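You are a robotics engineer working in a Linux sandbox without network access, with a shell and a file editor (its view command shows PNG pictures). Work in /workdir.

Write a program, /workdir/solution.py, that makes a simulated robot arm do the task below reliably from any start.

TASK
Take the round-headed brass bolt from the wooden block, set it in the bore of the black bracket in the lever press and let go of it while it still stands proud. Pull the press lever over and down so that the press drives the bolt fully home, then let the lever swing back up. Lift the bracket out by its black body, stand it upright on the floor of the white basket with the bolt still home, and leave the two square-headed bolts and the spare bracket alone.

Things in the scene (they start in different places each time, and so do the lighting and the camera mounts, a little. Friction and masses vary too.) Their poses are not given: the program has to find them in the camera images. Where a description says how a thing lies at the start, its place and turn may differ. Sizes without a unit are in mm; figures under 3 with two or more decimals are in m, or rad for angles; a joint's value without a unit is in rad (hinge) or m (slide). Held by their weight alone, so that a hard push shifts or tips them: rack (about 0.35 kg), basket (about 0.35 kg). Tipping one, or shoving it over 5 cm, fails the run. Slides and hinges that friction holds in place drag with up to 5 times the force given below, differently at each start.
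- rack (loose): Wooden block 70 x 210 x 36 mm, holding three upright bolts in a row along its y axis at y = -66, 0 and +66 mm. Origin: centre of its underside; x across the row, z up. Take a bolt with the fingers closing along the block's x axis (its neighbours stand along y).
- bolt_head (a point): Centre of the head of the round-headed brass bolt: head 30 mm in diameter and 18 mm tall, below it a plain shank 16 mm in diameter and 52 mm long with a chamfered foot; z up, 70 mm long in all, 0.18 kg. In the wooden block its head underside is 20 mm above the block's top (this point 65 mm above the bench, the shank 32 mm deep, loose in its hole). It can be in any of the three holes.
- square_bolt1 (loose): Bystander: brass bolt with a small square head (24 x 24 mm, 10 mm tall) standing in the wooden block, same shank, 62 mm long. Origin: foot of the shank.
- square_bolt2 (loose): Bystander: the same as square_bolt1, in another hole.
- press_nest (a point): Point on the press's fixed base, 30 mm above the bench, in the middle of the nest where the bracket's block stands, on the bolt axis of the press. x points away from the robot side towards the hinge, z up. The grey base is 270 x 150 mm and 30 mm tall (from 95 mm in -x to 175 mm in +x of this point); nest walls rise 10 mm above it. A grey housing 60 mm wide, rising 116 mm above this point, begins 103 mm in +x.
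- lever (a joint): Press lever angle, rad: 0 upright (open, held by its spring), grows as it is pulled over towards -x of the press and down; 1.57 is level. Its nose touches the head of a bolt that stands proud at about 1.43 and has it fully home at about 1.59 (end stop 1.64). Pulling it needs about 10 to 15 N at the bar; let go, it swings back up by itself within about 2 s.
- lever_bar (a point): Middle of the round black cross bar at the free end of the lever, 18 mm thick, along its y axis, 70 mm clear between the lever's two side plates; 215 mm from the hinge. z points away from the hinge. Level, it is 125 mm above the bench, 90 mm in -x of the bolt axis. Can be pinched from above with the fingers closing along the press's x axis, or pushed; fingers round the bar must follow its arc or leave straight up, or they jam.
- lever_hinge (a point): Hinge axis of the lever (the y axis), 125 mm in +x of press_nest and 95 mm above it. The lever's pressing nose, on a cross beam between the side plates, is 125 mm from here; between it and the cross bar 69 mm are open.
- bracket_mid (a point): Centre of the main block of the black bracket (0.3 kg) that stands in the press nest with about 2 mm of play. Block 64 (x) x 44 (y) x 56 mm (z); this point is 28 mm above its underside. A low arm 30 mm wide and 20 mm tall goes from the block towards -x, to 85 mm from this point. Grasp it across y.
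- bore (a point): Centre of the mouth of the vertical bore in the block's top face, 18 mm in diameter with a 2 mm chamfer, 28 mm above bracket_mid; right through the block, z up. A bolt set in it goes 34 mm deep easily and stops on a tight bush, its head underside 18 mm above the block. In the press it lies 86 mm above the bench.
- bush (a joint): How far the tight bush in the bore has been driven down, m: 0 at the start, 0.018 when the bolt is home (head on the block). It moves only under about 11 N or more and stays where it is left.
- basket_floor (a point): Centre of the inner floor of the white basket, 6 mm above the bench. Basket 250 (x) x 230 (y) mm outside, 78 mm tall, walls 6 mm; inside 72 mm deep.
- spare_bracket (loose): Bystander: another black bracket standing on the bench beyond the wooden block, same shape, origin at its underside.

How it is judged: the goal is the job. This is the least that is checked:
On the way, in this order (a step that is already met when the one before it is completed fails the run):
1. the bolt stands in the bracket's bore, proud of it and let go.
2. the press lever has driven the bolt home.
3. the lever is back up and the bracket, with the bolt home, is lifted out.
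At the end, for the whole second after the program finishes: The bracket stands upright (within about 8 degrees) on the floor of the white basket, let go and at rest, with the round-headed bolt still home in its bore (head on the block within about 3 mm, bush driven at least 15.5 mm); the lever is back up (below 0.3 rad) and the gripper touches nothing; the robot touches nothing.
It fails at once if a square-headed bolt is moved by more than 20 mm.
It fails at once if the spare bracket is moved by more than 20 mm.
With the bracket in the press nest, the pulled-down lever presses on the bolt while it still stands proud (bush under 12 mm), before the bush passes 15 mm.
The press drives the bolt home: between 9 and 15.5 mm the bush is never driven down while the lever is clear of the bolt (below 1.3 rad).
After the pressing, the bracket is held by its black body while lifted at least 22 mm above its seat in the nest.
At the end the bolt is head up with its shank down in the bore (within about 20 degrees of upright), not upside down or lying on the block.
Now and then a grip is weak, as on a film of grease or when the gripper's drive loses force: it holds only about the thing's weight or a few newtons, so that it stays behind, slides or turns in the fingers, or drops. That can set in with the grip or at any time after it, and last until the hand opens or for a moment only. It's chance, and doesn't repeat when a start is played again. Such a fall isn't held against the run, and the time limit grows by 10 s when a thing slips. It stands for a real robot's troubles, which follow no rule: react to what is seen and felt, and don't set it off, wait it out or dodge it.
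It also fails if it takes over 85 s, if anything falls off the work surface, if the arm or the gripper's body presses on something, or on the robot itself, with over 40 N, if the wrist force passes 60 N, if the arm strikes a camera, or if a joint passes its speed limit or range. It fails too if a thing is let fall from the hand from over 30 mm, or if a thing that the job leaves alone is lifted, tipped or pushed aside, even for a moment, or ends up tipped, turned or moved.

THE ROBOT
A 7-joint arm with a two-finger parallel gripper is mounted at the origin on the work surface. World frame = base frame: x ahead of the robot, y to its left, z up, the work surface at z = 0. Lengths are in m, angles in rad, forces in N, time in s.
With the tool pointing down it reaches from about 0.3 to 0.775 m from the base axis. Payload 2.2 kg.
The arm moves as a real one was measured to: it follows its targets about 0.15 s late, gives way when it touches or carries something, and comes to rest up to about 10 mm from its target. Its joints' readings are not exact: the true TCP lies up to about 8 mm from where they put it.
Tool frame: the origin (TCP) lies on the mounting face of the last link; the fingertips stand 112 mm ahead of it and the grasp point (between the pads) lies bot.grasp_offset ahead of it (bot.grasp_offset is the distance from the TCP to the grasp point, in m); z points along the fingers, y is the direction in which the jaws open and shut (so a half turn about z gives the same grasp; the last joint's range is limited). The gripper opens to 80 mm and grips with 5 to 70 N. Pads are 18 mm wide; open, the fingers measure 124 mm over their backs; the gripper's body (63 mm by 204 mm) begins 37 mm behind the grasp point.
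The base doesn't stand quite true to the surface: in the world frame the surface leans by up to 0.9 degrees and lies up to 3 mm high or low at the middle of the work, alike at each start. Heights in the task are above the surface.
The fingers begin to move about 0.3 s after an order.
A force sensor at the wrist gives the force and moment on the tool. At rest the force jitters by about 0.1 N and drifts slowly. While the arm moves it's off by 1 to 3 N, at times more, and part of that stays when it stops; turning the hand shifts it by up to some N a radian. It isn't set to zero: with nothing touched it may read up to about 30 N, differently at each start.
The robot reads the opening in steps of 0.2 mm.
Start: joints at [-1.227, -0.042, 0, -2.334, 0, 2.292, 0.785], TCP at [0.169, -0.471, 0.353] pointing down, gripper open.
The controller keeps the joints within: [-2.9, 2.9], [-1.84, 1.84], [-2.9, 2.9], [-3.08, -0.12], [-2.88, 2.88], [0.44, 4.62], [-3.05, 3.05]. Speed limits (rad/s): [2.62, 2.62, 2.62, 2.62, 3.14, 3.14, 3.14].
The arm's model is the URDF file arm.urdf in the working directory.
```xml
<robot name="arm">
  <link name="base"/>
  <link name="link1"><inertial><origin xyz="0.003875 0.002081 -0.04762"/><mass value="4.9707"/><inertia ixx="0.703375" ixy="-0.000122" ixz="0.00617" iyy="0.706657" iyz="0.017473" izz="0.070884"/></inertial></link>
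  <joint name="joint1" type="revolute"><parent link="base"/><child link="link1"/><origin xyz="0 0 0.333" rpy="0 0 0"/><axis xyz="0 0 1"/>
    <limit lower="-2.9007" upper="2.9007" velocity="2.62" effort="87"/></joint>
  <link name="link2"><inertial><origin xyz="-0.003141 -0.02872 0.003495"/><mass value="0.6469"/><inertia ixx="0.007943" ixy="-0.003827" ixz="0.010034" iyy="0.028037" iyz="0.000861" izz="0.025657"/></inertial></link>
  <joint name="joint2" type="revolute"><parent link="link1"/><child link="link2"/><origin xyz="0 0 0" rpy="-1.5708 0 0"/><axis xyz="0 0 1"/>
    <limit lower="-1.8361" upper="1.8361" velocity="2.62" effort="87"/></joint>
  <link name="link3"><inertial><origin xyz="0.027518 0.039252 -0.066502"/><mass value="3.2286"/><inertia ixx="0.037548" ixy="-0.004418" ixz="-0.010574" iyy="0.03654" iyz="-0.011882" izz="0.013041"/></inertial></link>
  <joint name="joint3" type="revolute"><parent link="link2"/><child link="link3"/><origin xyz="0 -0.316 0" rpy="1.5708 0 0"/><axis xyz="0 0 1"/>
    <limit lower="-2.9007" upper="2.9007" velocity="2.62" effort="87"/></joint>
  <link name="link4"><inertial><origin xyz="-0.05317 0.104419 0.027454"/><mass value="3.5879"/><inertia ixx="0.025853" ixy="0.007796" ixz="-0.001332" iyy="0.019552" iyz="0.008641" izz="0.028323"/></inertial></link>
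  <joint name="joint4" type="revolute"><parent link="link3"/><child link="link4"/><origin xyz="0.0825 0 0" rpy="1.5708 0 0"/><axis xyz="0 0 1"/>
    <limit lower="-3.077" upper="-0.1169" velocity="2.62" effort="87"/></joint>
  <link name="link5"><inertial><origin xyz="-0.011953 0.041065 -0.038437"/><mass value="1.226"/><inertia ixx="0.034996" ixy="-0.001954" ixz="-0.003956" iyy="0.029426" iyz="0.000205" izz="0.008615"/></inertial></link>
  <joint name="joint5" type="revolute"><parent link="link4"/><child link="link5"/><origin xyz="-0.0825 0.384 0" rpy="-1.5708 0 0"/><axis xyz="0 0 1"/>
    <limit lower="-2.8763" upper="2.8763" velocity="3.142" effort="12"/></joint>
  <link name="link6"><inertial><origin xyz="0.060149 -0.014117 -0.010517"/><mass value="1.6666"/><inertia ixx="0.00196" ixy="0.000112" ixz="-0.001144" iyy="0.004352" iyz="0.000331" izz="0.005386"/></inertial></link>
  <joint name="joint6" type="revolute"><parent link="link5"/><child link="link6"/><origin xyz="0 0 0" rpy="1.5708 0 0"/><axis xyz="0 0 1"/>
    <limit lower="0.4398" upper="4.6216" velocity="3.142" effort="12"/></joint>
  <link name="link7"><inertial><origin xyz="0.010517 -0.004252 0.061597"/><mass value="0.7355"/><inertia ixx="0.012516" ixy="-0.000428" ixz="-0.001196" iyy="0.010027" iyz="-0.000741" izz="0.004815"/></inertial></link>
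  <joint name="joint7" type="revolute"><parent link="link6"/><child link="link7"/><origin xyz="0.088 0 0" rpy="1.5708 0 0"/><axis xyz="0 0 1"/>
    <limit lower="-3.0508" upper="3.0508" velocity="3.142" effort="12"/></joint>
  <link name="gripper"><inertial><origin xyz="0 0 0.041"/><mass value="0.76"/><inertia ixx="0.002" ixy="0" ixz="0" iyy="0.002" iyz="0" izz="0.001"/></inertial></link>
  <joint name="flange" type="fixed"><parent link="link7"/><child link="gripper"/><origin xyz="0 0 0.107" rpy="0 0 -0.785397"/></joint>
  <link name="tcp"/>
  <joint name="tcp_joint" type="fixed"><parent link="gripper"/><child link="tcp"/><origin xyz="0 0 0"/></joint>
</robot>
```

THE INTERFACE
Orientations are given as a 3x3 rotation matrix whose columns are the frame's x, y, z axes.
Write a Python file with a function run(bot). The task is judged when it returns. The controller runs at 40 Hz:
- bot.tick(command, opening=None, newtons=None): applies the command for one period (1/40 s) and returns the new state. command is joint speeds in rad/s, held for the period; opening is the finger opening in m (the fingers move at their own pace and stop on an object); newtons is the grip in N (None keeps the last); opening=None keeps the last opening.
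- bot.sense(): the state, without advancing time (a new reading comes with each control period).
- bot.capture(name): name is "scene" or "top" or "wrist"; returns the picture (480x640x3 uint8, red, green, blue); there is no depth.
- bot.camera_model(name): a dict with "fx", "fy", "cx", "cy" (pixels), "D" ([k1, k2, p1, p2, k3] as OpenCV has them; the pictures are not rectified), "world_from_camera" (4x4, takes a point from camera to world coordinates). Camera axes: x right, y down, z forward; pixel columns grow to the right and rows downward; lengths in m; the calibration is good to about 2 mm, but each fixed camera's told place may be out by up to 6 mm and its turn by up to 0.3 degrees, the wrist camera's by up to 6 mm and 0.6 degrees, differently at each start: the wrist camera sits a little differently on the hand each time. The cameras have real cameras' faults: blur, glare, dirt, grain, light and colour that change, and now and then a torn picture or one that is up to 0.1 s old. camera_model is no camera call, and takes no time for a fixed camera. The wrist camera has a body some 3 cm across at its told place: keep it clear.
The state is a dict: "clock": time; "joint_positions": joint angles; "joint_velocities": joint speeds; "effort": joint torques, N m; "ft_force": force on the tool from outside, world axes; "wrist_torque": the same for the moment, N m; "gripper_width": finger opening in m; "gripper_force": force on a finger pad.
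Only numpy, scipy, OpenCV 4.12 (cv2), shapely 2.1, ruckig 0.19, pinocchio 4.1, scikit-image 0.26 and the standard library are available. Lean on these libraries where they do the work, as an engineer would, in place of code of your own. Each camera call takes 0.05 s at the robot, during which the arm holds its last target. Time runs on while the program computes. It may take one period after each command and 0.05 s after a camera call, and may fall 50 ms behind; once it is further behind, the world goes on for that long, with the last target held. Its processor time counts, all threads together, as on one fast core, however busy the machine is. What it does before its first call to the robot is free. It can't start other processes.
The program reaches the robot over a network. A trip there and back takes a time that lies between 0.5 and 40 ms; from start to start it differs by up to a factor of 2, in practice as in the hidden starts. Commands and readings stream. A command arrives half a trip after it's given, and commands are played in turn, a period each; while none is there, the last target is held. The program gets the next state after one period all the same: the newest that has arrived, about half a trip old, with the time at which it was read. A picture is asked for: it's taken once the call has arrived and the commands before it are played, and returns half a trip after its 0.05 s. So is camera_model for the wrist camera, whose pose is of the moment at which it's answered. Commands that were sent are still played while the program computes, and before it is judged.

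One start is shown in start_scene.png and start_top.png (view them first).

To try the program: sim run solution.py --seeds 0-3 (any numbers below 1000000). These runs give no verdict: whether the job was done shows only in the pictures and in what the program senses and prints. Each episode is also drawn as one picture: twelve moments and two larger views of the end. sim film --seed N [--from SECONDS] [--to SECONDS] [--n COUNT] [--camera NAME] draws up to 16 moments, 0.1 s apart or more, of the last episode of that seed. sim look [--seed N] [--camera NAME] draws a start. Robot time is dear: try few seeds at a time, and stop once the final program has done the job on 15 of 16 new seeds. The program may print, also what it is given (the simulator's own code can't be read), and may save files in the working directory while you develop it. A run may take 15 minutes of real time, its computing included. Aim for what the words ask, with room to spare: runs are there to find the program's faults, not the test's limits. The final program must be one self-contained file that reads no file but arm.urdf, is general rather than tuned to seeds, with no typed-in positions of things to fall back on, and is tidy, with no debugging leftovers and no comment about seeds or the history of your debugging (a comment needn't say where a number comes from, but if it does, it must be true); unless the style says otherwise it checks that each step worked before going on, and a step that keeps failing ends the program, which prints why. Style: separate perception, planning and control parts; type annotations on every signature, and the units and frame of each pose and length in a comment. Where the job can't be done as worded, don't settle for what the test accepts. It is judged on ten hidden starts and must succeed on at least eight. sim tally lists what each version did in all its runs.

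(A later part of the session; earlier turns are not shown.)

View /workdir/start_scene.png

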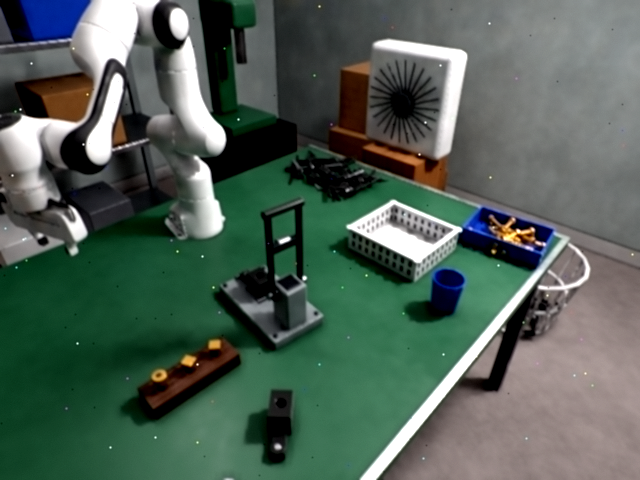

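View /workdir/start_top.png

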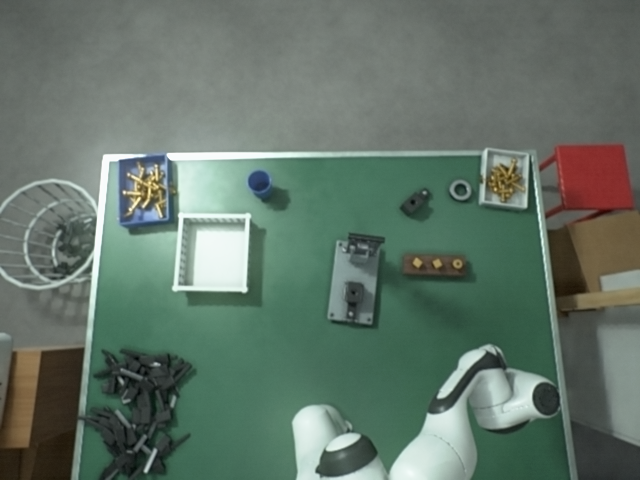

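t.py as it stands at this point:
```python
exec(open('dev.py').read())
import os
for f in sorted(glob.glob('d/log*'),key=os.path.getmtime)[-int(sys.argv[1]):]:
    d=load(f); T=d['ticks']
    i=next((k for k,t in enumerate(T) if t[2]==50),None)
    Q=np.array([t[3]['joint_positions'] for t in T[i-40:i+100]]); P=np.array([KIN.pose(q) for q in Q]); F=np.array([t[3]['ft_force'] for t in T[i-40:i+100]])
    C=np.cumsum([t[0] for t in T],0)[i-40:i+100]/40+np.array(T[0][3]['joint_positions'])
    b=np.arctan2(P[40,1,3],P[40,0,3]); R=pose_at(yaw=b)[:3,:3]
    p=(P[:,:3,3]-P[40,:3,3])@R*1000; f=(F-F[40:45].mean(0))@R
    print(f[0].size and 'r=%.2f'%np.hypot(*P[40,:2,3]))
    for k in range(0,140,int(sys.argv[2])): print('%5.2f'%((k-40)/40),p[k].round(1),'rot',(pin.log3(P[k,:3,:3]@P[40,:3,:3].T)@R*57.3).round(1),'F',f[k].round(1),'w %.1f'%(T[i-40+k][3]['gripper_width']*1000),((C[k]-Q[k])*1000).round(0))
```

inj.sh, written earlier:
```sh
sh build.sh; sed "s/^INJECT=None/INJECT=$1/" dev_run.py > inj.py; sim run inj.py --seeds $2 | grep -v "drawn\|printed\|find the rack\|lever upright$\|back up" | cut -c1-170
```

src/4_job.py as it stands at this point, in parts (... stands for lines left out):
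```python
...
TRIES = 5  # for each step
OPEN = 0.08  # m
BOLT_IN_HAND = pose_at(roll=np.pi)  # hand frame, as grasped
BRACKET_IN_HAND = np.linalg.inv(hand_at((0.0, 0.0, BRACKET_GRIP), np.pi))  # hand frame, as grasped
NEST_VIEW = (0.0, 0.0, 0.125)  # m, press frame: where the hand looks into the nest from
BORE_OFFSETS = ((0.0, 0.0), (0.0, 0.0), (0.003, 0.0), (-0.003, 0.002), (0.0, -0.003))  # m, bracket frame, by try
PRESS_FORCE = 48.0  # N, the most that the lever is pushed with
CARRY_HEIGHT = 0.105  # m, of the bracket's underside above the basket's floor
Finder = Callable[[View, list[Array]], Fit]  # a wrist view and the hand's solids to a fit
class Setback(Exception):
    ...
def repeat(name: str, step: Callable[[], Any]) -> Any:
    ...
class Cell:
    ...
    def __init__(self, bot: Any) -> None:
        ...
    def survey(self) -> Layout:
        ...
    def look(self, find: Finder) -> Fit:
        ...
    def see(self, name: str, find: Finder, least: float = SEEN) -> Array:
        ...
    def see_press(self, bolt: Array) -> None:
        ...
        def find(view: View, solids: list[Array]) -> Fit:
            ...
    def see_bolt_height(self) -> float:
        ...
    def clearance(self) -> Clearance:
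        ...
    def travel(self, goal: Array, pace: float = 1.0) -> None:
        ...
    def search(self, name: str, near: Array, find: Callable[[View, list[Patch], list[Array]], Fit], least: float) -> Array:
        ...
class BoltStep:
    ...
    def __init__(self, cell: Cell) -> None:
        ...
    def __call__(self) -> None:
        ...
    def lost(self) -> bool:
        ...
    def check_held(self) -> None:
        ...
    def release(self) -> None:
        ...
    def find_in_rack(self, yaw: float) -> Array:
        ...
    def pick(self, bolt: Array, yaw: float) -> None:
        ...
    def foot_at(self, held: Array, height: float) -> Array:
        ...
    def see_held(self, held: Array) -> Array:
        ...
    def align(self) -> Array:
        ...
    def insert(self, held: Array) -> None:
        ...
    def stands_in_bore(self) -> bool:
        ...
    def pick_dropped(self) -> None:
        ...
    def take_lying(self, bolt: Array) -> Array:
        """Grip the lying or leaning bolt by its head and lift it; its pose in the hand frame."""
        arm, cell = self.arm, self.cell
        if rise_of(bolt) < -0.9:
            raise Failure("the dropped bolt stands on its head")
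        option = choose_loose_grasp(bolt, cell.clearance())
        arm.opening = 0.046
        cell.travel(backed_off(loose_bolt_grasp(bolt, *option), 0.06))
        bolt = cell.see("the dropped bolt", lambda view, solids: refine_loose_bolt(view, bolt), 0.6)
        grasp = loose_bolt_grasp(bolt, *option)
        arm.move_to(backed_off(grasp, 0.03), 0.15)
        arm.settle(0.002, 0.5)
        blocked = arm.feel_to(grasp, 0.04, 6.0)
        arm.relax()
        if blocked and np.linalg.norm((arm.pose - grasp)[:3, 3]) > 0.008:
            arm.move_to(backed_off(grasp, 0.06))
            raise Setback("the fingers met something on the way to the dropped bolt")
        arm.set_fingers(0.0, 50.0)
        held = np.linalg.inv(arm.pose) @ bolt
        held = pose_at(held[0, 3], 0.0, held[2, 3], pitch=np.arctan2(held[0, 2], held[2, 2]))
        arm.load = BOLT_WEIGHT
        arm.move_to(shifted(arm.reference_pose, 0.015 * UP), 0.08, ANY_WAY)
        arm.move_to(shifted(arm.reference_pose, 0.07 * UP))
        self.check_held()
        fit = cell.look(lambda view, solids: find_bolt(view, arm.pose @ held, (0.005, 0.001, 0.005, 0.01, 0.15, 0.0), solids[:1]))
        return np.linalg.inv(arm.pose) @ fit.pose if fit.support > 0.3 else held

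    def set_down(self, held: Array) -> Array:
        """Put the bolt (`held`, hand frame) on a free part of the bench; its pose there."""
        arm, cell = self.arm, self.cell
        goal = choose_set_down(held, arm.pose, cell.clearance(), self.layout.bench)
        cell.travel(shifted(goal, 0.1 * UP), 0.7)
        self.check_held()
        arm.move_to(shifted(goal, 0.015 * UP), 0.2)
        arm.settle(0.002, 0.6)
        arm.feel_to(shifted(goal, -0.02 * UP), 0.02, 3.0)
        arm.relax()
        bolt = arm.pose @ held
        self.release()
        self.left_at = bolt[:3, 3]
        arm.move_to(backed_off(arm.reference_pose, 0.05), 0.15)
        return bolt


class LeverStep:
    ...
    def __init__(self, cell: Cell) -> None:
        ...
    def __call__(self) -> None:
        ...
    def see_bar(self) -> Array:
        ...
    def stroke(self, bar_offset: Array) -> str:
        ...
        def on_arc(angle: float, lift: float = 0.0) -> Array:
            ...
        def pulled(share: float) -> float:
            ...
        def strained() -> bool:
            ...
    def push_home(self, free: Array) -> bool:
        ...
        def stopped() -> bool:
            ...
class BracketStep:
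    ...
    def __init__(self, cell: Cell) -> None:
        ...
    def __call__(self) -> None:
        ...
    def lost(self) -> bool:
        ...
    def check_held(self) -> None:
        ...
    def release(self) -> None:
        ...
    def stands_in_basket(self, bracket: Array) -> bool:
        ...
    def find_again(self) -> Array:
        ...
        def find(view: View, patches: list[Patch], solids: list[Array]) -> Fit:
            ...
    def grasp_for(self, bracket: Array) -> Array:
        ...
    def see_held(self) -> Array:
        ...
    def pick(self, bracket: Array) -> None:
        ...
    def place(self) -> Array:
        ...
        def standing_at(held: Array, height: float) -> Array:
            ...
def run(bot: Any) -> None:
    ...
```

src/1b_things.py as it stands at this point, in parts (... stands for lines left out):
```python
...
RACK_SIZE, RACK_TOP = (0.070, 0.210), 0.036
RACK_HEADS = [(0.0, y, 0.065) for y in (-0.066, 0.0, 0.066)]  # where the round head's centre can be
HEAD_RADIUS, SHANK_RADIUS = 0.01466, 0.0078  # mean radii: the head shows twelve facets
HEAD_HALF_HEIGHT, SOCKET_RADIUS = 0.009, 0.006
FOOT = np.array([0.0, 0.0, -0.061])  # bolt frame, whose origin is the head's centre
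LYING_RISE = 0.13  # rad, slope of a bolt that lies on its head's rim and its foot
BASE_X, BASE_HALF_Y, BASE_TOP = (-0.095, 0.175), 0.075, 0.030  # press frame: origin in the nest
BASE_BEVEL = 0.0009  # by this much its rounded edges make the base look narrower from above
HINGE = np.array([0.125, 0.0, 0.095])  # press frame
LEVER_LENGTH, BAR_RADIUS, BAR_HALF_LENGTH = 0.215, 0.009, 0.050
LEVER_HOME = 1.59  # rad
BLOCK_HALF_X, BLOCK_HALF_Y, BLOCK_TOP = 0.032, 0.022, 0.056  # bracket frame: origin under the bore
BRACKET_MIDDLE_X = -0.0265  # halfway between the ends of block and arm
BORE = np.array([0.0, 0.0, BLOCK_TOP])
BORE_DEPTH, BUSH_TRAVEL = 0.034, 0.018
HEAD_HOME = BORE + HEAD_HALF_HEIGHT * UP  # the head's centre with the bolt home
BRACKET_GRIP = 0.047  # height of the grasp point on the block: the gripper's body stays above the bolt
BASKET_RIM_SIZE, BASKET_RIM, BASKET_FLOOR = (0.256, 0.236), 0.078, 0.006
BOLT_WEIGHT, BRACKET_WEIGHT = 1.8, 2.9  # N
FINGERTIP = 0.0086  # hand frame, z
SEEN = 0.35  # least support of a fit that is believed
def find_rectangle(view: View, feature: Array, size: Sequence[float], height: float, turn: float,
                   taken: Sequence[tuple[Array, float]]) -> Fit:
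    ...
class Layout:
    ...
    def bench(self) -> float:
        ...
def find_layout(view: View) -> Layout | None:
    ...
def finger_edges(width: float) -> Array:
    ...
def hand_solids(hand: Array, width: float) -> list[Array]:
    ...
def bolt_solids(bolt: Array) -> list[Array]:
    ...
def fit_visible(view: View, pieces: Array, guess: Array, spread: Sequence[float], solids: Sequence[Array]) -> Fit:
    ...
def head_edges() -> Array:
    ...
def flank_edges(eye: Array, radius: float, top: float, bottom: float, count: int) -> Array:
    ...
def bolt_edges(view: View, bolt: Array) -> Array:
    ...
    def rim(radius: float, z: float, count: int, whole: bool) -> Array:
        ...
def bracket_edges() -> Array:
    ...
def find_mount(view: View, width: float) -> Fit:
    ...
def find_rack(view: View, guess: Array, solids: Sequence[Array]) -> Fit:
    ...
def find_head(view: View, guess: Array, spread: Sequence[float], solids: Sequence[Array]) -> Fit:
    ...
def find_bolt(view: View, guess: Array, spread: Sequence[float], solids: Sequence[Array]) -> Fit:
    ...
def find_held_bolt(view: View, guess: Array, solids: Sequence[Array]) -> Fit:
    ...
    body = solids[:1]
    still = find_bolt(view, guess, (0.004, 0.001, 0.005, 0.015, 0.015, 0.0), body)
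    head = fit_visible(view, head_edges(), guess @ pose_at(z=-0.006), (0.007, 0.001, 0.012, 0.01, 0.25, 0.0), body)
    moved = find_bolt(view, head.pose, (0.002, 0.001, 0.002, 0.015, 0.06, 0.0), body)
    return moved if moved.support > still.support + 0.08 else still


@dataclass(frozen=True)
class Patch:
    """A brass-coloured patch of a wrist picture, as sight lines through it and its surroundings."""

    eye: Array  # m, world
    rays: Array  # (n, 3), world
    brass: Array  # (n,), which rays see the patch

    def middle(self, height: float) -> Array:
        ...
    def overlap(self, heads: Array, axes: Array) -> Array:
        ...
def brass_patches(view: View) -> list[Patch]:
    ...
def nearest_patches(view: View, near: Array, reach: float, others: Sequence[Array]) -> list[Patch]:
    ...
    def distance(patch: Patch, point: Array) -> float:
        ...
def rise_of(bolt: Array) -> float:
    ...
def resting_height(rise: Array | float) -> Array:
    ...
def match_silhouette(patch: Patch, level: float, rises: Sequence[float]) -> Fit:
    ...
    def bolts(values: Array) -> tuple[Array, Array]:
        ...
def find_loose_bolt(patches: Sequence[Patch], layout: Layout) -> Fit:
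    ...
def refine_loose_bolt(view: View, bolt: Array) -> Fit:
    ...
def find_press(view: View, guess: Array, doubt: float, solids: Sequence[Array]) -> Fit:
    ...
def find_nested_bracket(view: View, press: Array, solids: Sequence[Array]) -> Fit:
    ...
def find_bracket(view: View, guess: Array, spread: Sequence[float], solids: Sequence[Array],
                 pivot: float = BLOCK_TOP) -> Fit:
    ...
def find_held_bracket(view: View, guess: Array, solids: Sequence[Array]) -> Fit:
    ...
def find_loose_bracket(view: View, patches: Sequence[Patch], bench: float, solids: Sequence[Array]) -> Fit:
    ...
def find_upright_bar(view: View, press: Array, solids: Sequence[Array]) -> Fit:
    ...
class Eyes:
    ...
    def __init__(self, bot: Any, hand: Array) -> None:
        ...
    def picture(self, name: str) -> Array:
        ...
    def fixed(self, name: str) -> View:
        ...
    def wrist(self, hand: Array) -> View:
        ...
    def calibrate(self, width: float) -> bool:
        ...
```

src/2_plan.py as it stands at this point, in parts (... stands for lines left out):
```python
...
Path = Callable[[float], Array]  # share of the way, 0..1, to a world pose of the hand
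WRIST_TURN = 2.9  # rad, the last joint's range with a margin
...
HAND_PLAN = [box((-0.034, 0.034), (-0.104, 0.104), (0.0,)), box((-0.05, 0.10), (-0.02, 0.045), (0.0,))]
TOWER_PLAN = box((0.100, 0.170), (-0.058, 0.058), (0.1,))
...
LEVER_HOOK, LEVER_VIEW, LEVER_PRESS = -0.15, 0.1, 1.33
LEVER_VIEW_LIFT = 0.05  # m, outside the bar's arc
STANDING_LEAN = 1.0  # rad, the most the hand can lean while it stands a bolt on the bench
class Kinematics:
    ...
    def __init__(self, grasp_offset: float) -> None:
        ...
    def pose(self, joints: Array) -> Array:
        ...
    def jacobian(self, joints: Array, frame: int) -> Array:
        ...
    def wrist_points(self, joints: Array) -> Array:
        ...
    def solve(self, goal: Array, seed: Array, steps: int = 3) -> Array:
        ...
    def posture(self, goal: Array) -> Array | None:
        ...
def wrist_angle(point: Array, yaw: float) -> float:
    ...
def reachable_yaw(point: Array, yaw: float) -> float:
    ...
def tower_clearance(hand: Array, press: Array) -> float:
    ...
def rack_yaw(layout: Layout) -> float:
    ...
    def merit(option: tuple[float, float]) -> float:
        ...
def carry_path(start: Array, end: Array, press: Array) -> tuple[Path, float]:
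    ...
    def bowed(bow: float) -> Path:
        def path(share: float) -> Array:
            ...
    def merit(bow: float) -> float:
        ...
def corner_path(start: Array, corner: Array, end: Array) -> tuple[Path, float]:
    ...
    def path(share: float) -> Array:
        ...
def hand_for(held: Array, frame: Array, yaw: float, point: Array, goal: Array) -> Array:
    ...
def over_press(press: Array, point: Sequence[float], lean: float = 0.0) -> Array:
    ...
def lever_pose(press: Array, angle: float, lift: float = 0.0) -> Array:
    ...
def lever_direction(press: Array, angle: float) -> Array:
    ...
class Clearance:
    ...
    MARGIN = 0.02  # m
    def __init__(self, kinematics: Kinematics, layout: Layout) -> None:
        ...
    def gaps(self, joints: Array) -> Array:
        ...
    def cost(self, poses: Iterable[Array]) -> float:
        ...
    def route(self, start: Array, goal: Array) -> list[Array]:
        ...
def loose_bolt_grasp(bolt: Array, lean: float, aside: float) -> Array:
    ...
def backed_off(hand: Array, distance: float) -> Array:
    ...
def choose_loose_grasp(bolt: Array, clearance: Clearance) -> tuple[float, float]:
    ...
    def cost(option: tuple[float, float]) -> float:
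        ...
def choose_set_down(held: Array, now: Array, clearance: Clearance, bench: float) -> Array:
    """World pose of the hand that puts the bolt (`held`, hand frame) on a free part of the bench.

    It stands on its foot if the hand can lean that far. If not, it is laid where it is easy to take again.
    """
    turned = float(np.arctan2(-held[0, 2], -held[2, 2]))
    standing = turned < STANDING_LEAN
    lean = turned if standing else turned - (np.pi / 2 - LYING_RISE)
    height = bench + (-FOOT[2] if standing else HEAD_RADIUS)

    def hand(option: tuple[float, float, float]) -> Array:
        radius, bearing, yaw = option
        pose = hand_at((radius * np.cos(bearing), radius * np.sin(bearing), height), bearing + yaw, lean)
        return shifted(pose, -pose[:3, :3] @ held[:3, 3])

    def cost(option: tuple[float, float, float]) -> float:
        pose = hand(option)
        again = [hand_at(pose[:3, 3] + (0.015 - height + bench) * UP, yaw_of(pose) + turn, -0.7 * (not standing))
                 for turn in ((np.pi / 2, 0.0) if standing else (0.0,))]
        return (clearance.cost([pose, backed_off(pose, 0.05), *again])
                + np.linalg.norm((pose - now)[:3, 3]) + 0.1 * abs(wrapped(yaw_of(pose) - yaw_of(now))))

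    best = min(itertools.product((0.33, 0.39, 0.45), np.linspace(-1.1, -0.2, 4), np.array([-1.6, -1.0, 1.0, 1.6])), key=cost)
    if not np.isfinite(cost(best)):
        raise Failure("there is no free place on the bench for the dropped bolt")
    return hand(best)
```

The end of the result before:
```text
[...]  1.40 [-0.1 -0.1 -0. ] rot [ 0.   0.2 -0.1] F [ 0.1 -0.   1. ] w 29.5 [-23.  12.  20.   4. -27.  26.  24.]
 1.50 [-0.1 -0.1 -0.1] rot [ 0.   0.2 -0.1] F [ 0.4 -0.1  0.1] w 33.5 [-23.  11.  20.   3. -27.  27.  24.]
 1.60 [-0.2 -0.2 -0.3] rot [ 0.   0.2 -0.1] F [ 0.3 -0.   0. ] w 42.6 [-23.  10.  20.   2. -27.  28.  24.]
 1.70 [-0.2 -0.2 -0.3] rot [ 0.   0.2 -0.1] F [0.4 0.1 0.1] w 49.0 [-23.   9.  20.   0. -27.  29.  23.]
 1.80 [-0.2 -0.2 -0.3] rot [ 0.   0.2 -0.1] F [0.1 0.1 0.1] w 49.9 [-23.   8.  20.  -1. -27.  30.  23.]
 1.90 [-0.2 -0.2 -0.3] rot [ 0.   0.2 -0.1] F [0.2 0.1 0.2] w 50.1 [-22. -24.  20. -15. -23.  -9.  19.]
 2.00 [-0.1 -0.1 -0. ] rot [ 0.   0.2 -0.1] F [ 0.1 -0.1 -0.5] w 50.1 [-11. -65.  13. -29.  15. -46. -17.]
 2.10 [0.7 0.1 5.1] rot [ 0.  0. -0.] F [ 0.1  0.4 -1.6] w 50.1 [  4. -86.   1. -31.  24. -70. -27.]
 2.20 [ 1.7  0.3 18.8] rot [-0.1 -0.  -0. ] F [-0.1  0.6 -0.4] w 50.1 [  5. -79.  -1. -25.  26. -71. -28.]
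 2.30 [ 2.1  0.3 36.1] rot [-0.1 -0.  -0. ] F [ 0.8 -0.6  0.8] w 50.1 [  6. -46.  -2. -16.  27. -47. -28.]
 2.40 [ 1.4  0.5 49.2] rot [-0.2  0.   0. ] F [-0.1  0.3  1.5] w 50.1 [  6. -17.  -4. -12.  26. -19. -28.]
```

```bash
cd /workdir && sh inj.sh "(50,1.0,3.0)" 22; sh inj.sh "(50,1.0,3.0)" 25-26; sim tally | tail -3
```

```text
seed 22: ran (69.72 s, 2.02 s of it while the program computed)
  peaks (forces smoothed over 0.04 s; joint_speed as a share of its limit): {'wrist_N': 32.4, 'joint_speed': 0.67}
      5.0 INJECT at 7.522158195493103
      8.1 Setback: the bolt slipped out of the fingers
      9.1    the bolt in the bore [547.2  70.5 103.4] [-0.2  0.1  5.6] 0.26
      9.3    the bolt in the bore [547.5  70.5 103.4] [-0.2  0.3  5.6] 0.24
      9.6    the bolt in the bore [547.4  70.4 103.4] [-0.2  0.1  5.6] 0.27
     10.7    loose bolt far [538.4  -4.7  54.3] [ 0.  43.4 86.6] 0.90
     14.5    loose bolt close [534.2  -1.   49.5] [ 0.  45.5 85.5] 0.89
     19.2    loose bolt in the fingers [-0.9 -0.6  1.4] [-179.8  -46.4 -180. ] 0.62
     32.5 Setback: the grip on the bolt was weak
     34.1    loose bolt far [443.5 -95.8  70.8] [   0.     5.  -164.9] 0.94
     45.9    height 16.2
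     45.9 Done: set the bolt in the bore
     58.2    height -1.0
     58.2 Done: press the bolt home
     68.2    the bracket in the basket [513.5 400.9   8.3] [-0.8  1.   8.2] 0.71
     68.2 Done: stand the bracket in the basket
     68.2 LOG d/log_577230.pkl
1 run
seed 25: ran (14.37 s, 0.74 s of it while the program computed)
  peaks (forces smoothed over 0.04 s; joint_speed as a share of its limit): {'wrist_N': 10.1, 'joint_speed': 0.62}
      5.1 INJECT at 8.30554293920299
      9.2 Setback: the bolt slipped out of the fingers
     11.0    the bolt in the bore [474.3  15.6 106.9] [-0.5  0.9 -0.5] 0.25
     11.2    the bolt in the bore [473.6  15.9 107.7] [-0.6  0.6 -0.5] 0.24
     11.4    the bolt in the bore [474.1  15.8 107.5] [-0.6  0.7 -0.5] 0.22
     12.5    loose bolt far [254.4  21.   24.4] [-180.    85.5  -20.9] 0.91
     12.5 Stopped: the dropped bolt lies where the fingers can't get at it
     12.5 LOG d/log_622552.pkl
seed 26: ran (46.46 s, 3.62 s of it while the program computed)
  peaks (forces smoothed over 0.04 s; joint_speed as a share of its limit): {'wrist_N': 3.52, 'joint_speed': 0.66}
      5.2 INJECT at 7.8021365546970625
      8.4    the bolt in the fingers [ 1.5  1.4 -0. ] [-179.8    0.2    0. ] 0.20
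      8.4 Setback: the bolt slipped out of the fingers
      9.3    the bolt in the bore [585.1  -8.6 102.1] [-0.1 -0.5  4.1] 0.22
      9.5    the bolt in the bore [584.1  -8.3 102.5] [-0.1 -0.4  4.1] 0.23
     10.0    the bolt in the bore [584.1  -8.5 103. ] [-0.  -0.9  4.1] 0.22
     11.2    loose bolt far [ 579.6 -199.3   23.6] [-0.  81.1 96.2] 0.84
     15.4    loose bolt close [ 568.4 -182.2   18.4] [ 0.  83.1 97.8] 0.97
     19.7    loose bolt in the fingers [1.8 0.6 0.4] [ 179.9  -56.4 -180. ] 0.17
     29.8    the standing bolt [ 385.7 -238.5   61.2] [0.3 0.1 0. ] 0.08
     30.0    the standing bolt [ 382.3 -239.1   61. ] [ 0.1 -0.1  0. ] 0.13
     30.2    the standing bolt [ 382.9 -237.2   61.9] [0.2 0.  0. ] 0.15
     30.2 Setback: the wrist camera doesn't show the standing bolt
     31.9    loose bolt far [ 406.  -292.5   22.9] [  0.   81.  -35.4] 0.91
     34.4    loose bolt close [ 396.7 -281.3   17.5] [ -0.   82.5 -37.3] 0.36
     34.6    loose bolt close [ 394.6 -284.    17.8] [ -0.   82.4 -33.3] 0.36
     35.0    loose bolt close [ 397.7 -279.1   17.6] [  0.   82.3 -34.3] 0.36
     35.0 Setback: the wrist camera doesn't show the dropped bolt
     37.0    loose bolt far [ 401.5 -293.2   21.4] [  0.   84.2 -40.2] 0.89
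     39.3    loose bolt close [ 398.5 -279.3   17.9] [  0.   84.1 -36.9] 0.35
     39.6    loose bolt close [ 394.8 -280.3   17.6] [ -0.   83.4 -37.7] 0.33
     39.9    loose bolt close [ 391.9 -283.6   17.5] [ -0.   84.9 -36.1] 0.35
     39.9 Setback: the wrist camera doesn't show the dropped bolt
     41.9    loose bolt far [ 402.6 -292.    22.5] [  0.   83.5 -37.4] 0.91
     44.2    loose bolt close [ 396.4 -279.7   19. ] [  0.   82.7 -30.8] 0.37
     44.5    loose bolt close [ 398.7 -280.8   18.8] [  0.   82.4 -35.4] 0.35
     44.8    loose bolt close [ 398.9 -280.7   19.3] [  0.   83.4 -35. ] 0.34
     44.8 Setback: the wrist camera doesn't show the dropped bolt
     44.8 Stopped: could not set the bolt in the bore: the wrist camera doesn't show the dropped bolt
     44.8 LOG d/log_909836.pkl
2 run
version 12, dev_run.py: 2 runs, on seeds 32-33; peak wrist force 38 N, highest fall 2 mm, largest shift of a thing to be left alone 0 mm
version 13, inj.py: 3 runs, on seeds 22,25-26; peak wrist force 32 N, highest fall 91 mm, largest shift of a thing to be left alone 0 mm
The program as it stands hasn't run.
```

```bash
cd /workdir && cat sheet.py ov.py; python sheet.py 909836; ls -t pics | head -4
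```

View /workdir/m.png

```text
exec(open('dev.py').read())
d=load(sys.argv[1]); tile([cv2.putText((255*(p[1][100:420,120:480,::-1]/255)**.7).astype(np.uint8),'%d %.1f'%(i,p[2]['clock']),(5,20),0,.6,(0,255,255),2) for i,p in enumerate(d['w'])],5)
exec(open('dev.py').read())
d=load(sys.argv[1]); keys=sys.argv[2].split(','); ims=[]
for n in d['notes']:
    t,name,T,sup,i,mount=n
    if not any(k in name for k in keys): continue
    p=d['pics'][i]; v=View(prep(p[1]),d['model'],KIN.pose(p[2]['joint_positions'])@mount)
    if name=='press': E=rectangle(*BASE_X,BASE_HALF_Y,0,.018)
    elif 'bracket in the press' in name: E=bracket_edges()
    elif 'bracket' in name: E=bracket_edges()
    elif 'bolt in the f' in name or 'loose' in name: E=bolt_edges(v,T)
    elif name=='the rack': E=rectangle(-.035,.035,.105,.036,.014)
    elif 'lever' in name: E=np.concatenate([line((-.008,y,-.02),(-.008,y,-.16),6) for y in (-.043,.043)]+[apply(pose_at(roll=np.pi/2),flank_edges(apply(np.linalg.inv(T@pose_at(roll=np.pi/2)),v.camera[:3,3]),.009,.05,-.05,8))])
    else: E=head_edges()
    c=draw(v,[apply(T,E)],S=1); c=draw(v,[apply(T,E)],S=min(6,520/c.shape[0],480/c.shape[1]))
    ims.append(cv2.putText(c,'%.1f %s %.2f'%(t,name[-18:],sup),(3,14),0,.5,(0,255,255),1))
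tile(ims[:16],4)
film_46_26.png
film_46_25.png
film_44_22.png
film_43_33.png
```

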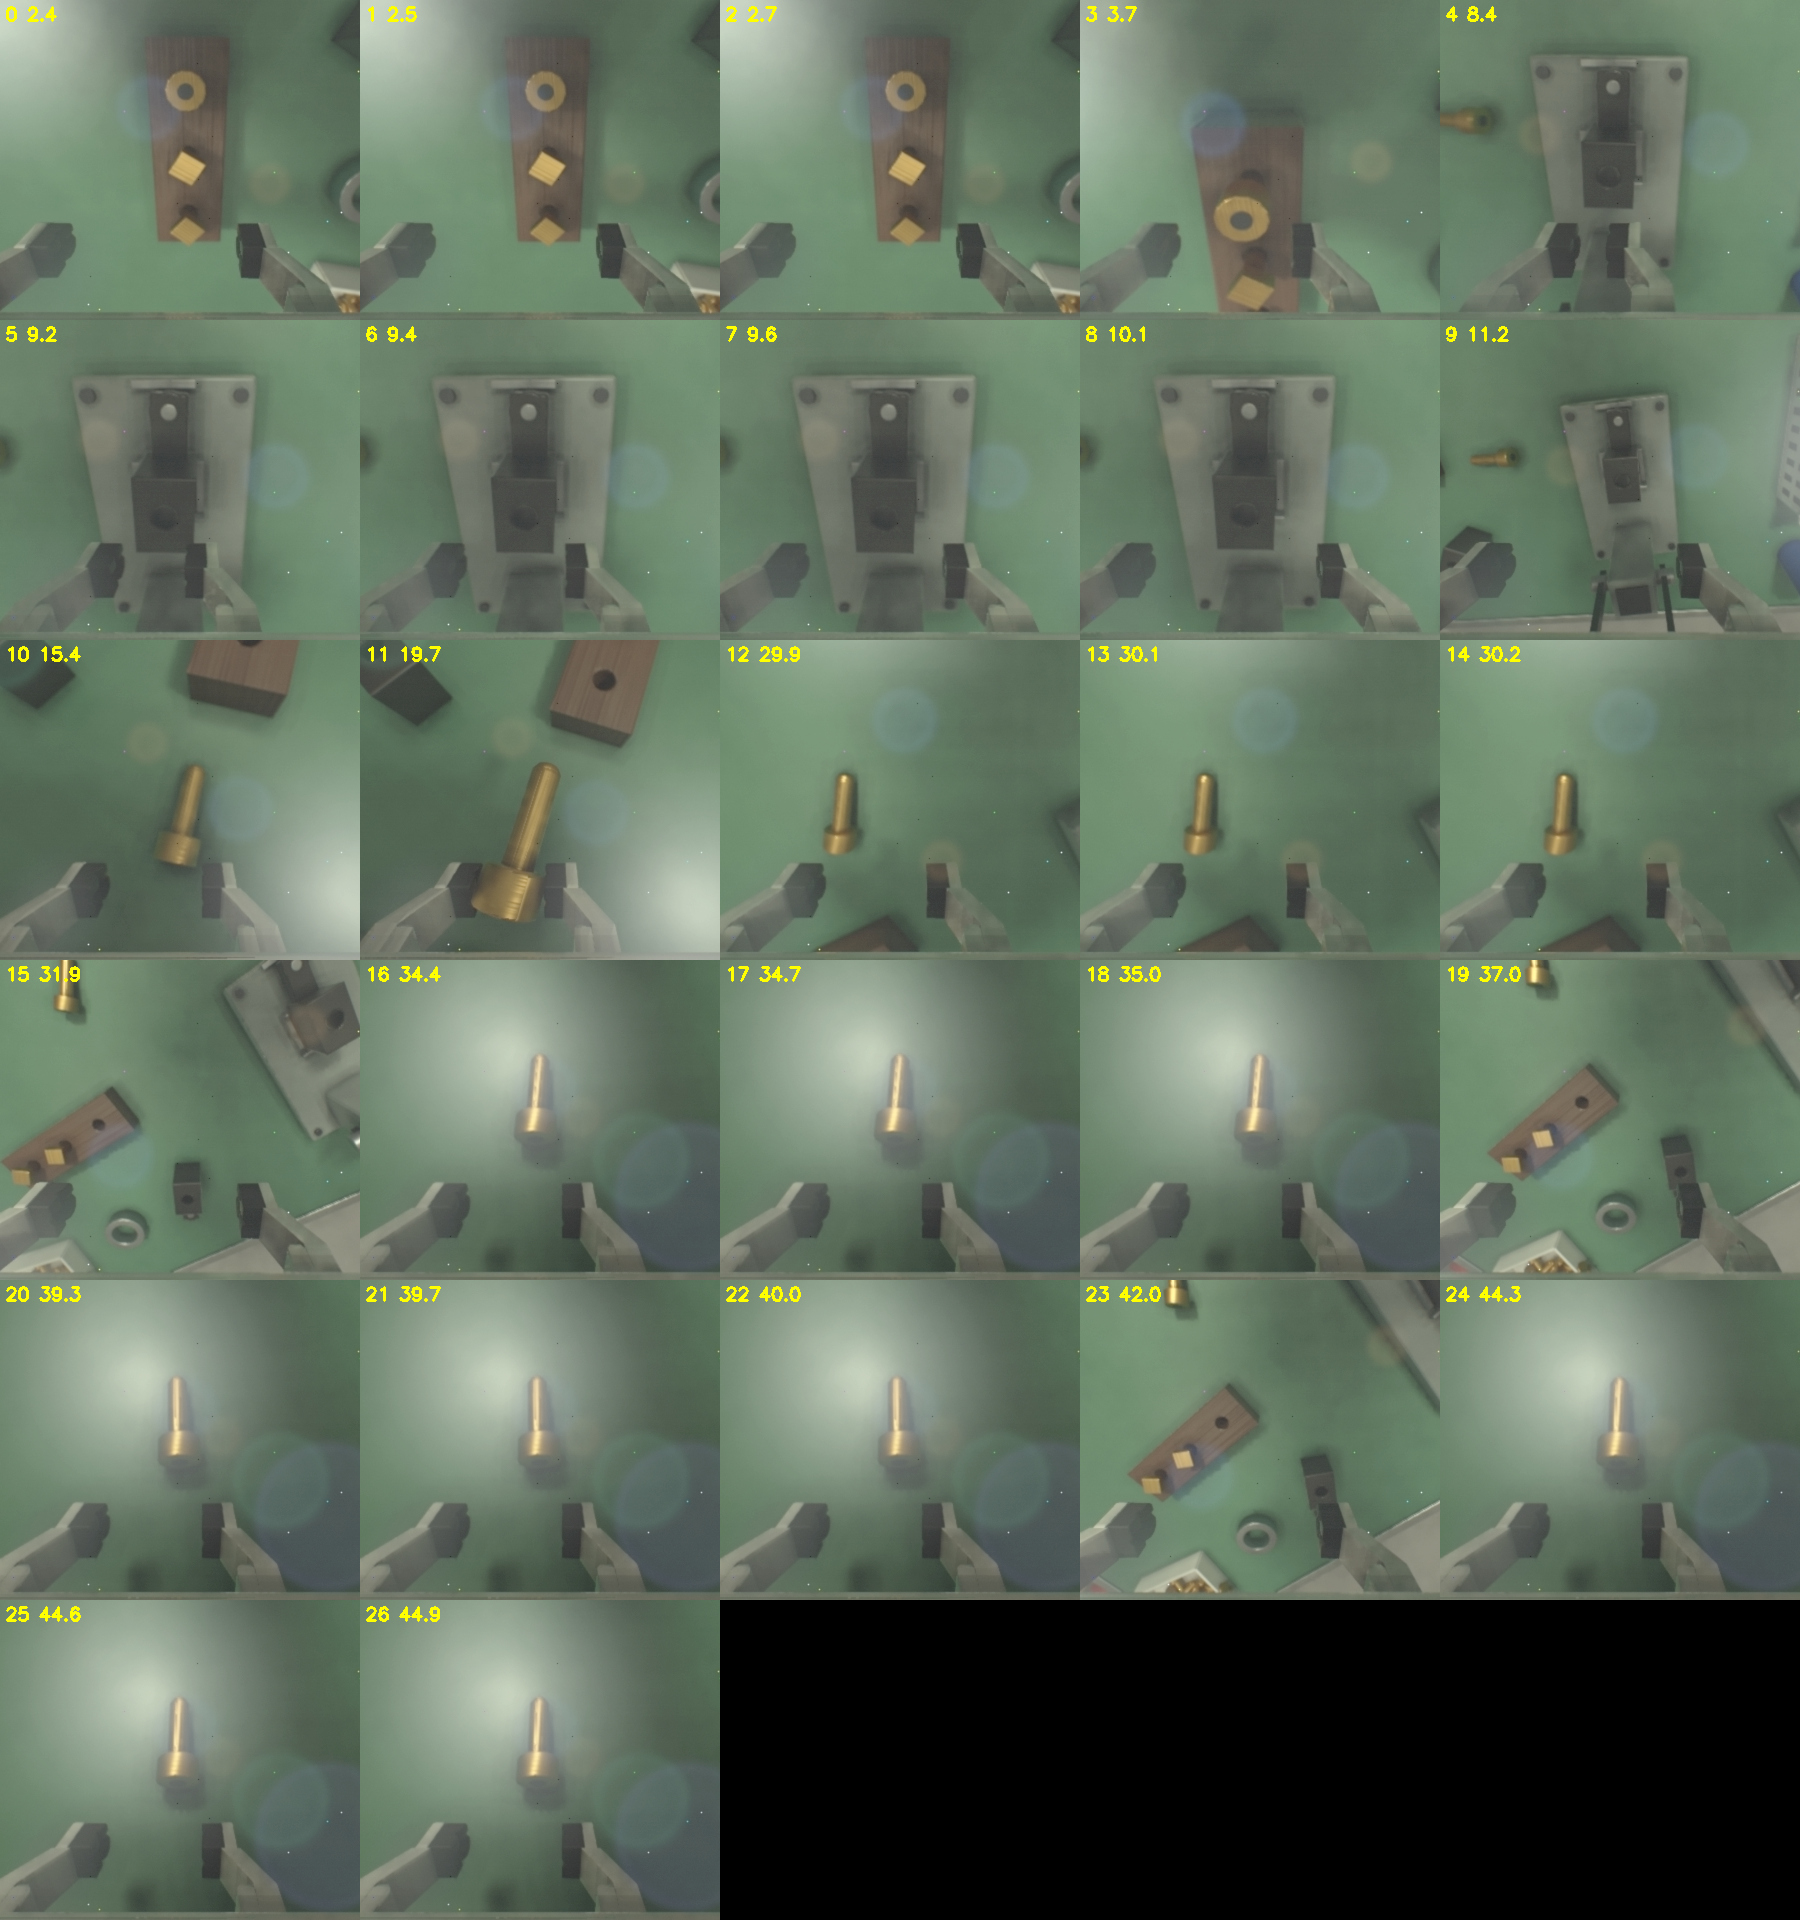

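```bash
cd /workdir && cat > t.py <<'E'
exec(open('dev.py').read())
ims=[]
for f in sorted(glob.glob('d/log*')):
    d=load(f)
    seen=0
    for n in d['notes']:
        if len(n)==6 and n[1] in('loose bolt close','loose bolt far') and seen<5:
            seen+=1
            t,nm,T,sup,i,mount=n; p=d['pics'][i]; v=View(prep(p[1]),d['model'],KIN.pose(p[2]['joint_positions'])@mount)
            c=np.clip(v.project(apply(T,FOOT/3)).astype(int),70,[570,410]); sl=np.s_[c[1]-70:c[1]+70,c[0]-70:c[0]+70]
            red,green,blue=cv2.split(np.log(v.image+12))
            def fin(y):
                for op,size in ((cv2.MORPH_OPEN,3),(cv2.MORPH_CLOSE,7)): y=cv2.morphologyEx(y,op,cv2.getStructuringElement(cv2.MORPH_ELLIPSE,(size,size)))
                return cv2.morphologyEx(y,cv2.MORPH_TOPHAT,np.ones((81,81),np.uint8))
            y1=fin(np.maximum(np.where(green-blue>red-green,np.minimum(red,green)-blue,0),0))
            y2=fin(np.maximum(np.where(green-blue>0.7*(red-green),red-blue,0),0))
            g=lambda y,th:np.dstack([np.clip(y*300,0,255),np.clip(y*300,0,255),np.where(y>th,255,np.clip(y*300,0,255))]).astype(np.uint8)[sl]
            ims+=[cv2.putText(v.image[sl][...,::-1].astype(np.uint8).copy(),'%s %.2f'%(f[6:9],sup),(2,12),0,.45,(0,255,255),1),g(y1,.2),g(y2,.2)]
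tile(ims,12)
E
python t.py
```

View /workdir/m.png

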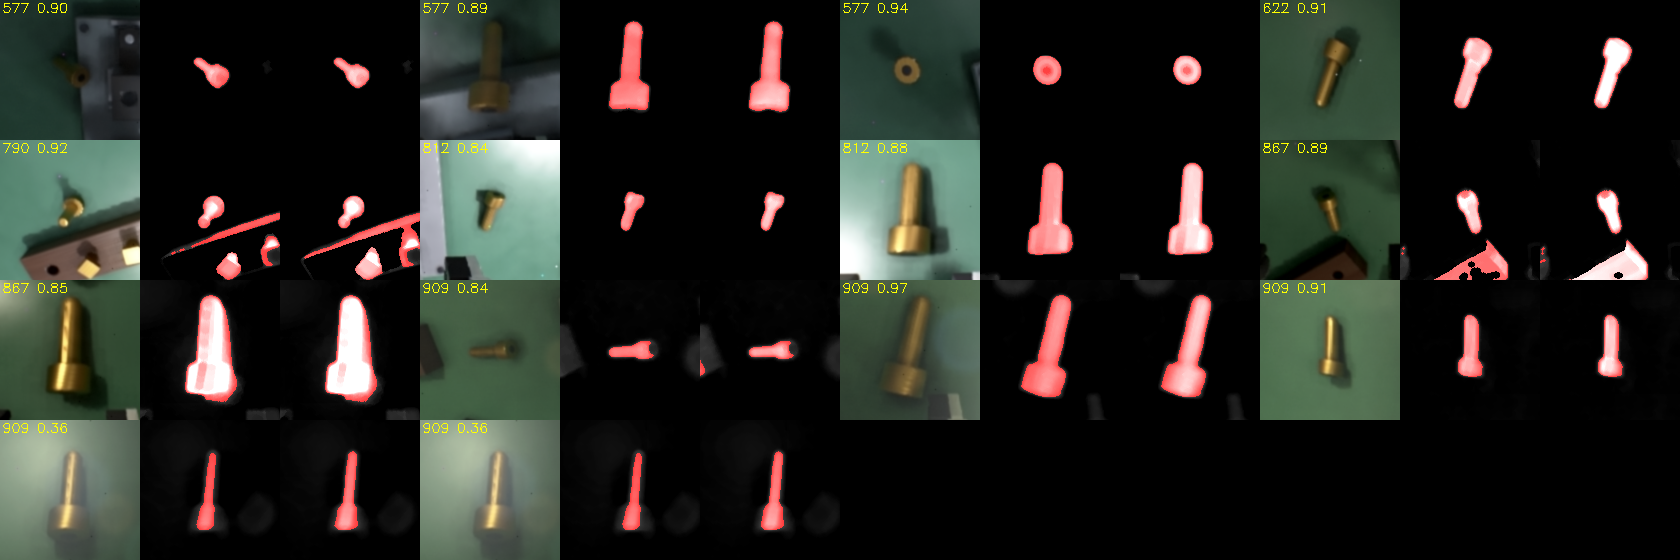

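```bash
cd /workdir && python - <<'E'
p='src/4_job.py'; s=open(p).read()
old=s[s.index("        held = np.linalg.inv(arm.pose) @ bolt\n        held = pose_at"):s.index("    def set_down(")]
new='''        held = np.linalg.inv(arm.pose) @ bolt
        held = pose_at(held[0, 3], 0.0, held[2, 3], 0.0, np.arctan2(held[0, 2], held[2, 2]), -np.arcsin(held[1, 2]))
        arm.load = BOLT_WEIGHT
        arm.move_to(shifted(arm.reference_pose, 0.015 * UP), 0.08, ANY_WAY)
        arm.move_to(shifted(arm.reference_pose, 0.07 * UP))
        self.check_held()
        fit = cell.look(lambda view, solids: find_regrasped_bolt(view, arm.pose, held, solids))
        return np.linalg.inv(arm.pose) @ fit.pose if fit.support > 0.3 else held

'''
s=s.replace(old,new).replace("refine_loose_bolt(view, bolt), 0.6)","refine_loose_bolt(view, bolt), 0.3)")
open(p,'w').write(s)
p='src/1b_things.py'; s=open(p).read()
s=s.replace('''@dataclass(frozen=True)
class Patch:''','''def find_regrasped_bolt(view: View, hand: Array, held: Array, solids: Sequence[Array]) -> Fit:
    """The pose of a bolt that was taken up as `held` (hand frame); the pads may have turned it square to them."""
    return best_of(find_bolt(view, hand @ held @ pose_at(roll=share * np.arcsin(held[1, 2])),
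                             (0.005, 0.002, 0.005, 0.08, 0.15, 0.0), solids[:1]) for share in (0.0, 0.5, 1.0))


@dataclass(frozen=True)
class Patch:''')
open(p,'w').write(s)
p='src/2_plan.py'; s=open(p).read()
s=s.replace('''    height = bench + (-FOOT[2] if standing else HEAD_RADIUS)
''','''    height = bench + (-FOOT[2] if standing else HEAD_RADIUS)
    askew = pin.SE3(pin.exp3(np.cross(held[:3, 2], held[:3, 2] * [1, 0, 1])), np.zeros(3)).homogeneous
''').replace('''height), bearing + yaw, lean)
''','''height), bearing + yaw, lean) @ askew
''')
open(p,'w').write(s)
E
cat > t.py <<'E'
exec(open('dev.py').read())
ims=[]
for f in sorted(glob.glob('d/log*')):
    d=load(f); last=None
    for n in d['notes']:
        if len(n)!=6: continue
        t,nm,T,sup,i,mount=n
        if nm=='loose bolt close': last=T
        if nm=='loose bolt in the fingers' and last is not None:
            p=d['pics'][i]; h=KIN.pose(p[2]['joint_positions']); v=View(prep(p[1]),d['model'],h@mount)
            held=np.linalg.inv(h)@shifted(last,.085*UP); held=pose_at(0,0,0,0,np.arctan2(held[0,2],held[2,2]),-np.arcsin(held[1,2]))
            r=find_regrasped_bolt(v,h,held,hand_solids(h,.03)); H=np.linalg.inv(h)@r.pose
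            print(f,held[:3,2],H[:3,2],H[:3,3]*1000,r.support,sup)
            ims.append(draw(v,[apply(r.pose,bolt_edges(v,r.pose))],S=2))
            askew = pin.SE3(pin.exp3(np.cross(H[:3, 2], H[:3, 2] * [1, 0, 1])), np.zeros(3)).homogeneous
            print((hand_at((0,0,0),.3,np.arctan2(-H[0,2],-H[2,2]))@askew@H)[:3,2])
tile(ims,4)
E
python t.py
```

View /workdir/m.png

```text
d/log_577230.pkl [-0.71  0.   -0.7 ] [-0.73 -0.   -0.69] [-1.   -0.58  1.5 ] 0.6368500900717836 0.6244364777410134
[-0.  0.  1.]
d/log_812190.pkl [-0.76 -0.01 -0.65] [-0.78 -0.03 -0.63] [-5.71 -0.8   2.7 ] 0.708398627679602 0.6717767526333284
[-0.  0.  1.]
d/log_867005.pkl [-0.76 -0.   -0.65] [-0.77 -0.01 -0.64] [-2.17 -1.34  1.83] 0.604196148032395 0.613896281235806
[-0.  0.  1.]
d/log_909836.pkl [-0.76 -0.25 -0.6 ] [-0.75 -0.26 -0.62] [-0.2  -0.21 -0.55] 0.539863498907369 0.17208092818354714
[-0.    0.01  1.  ]
```

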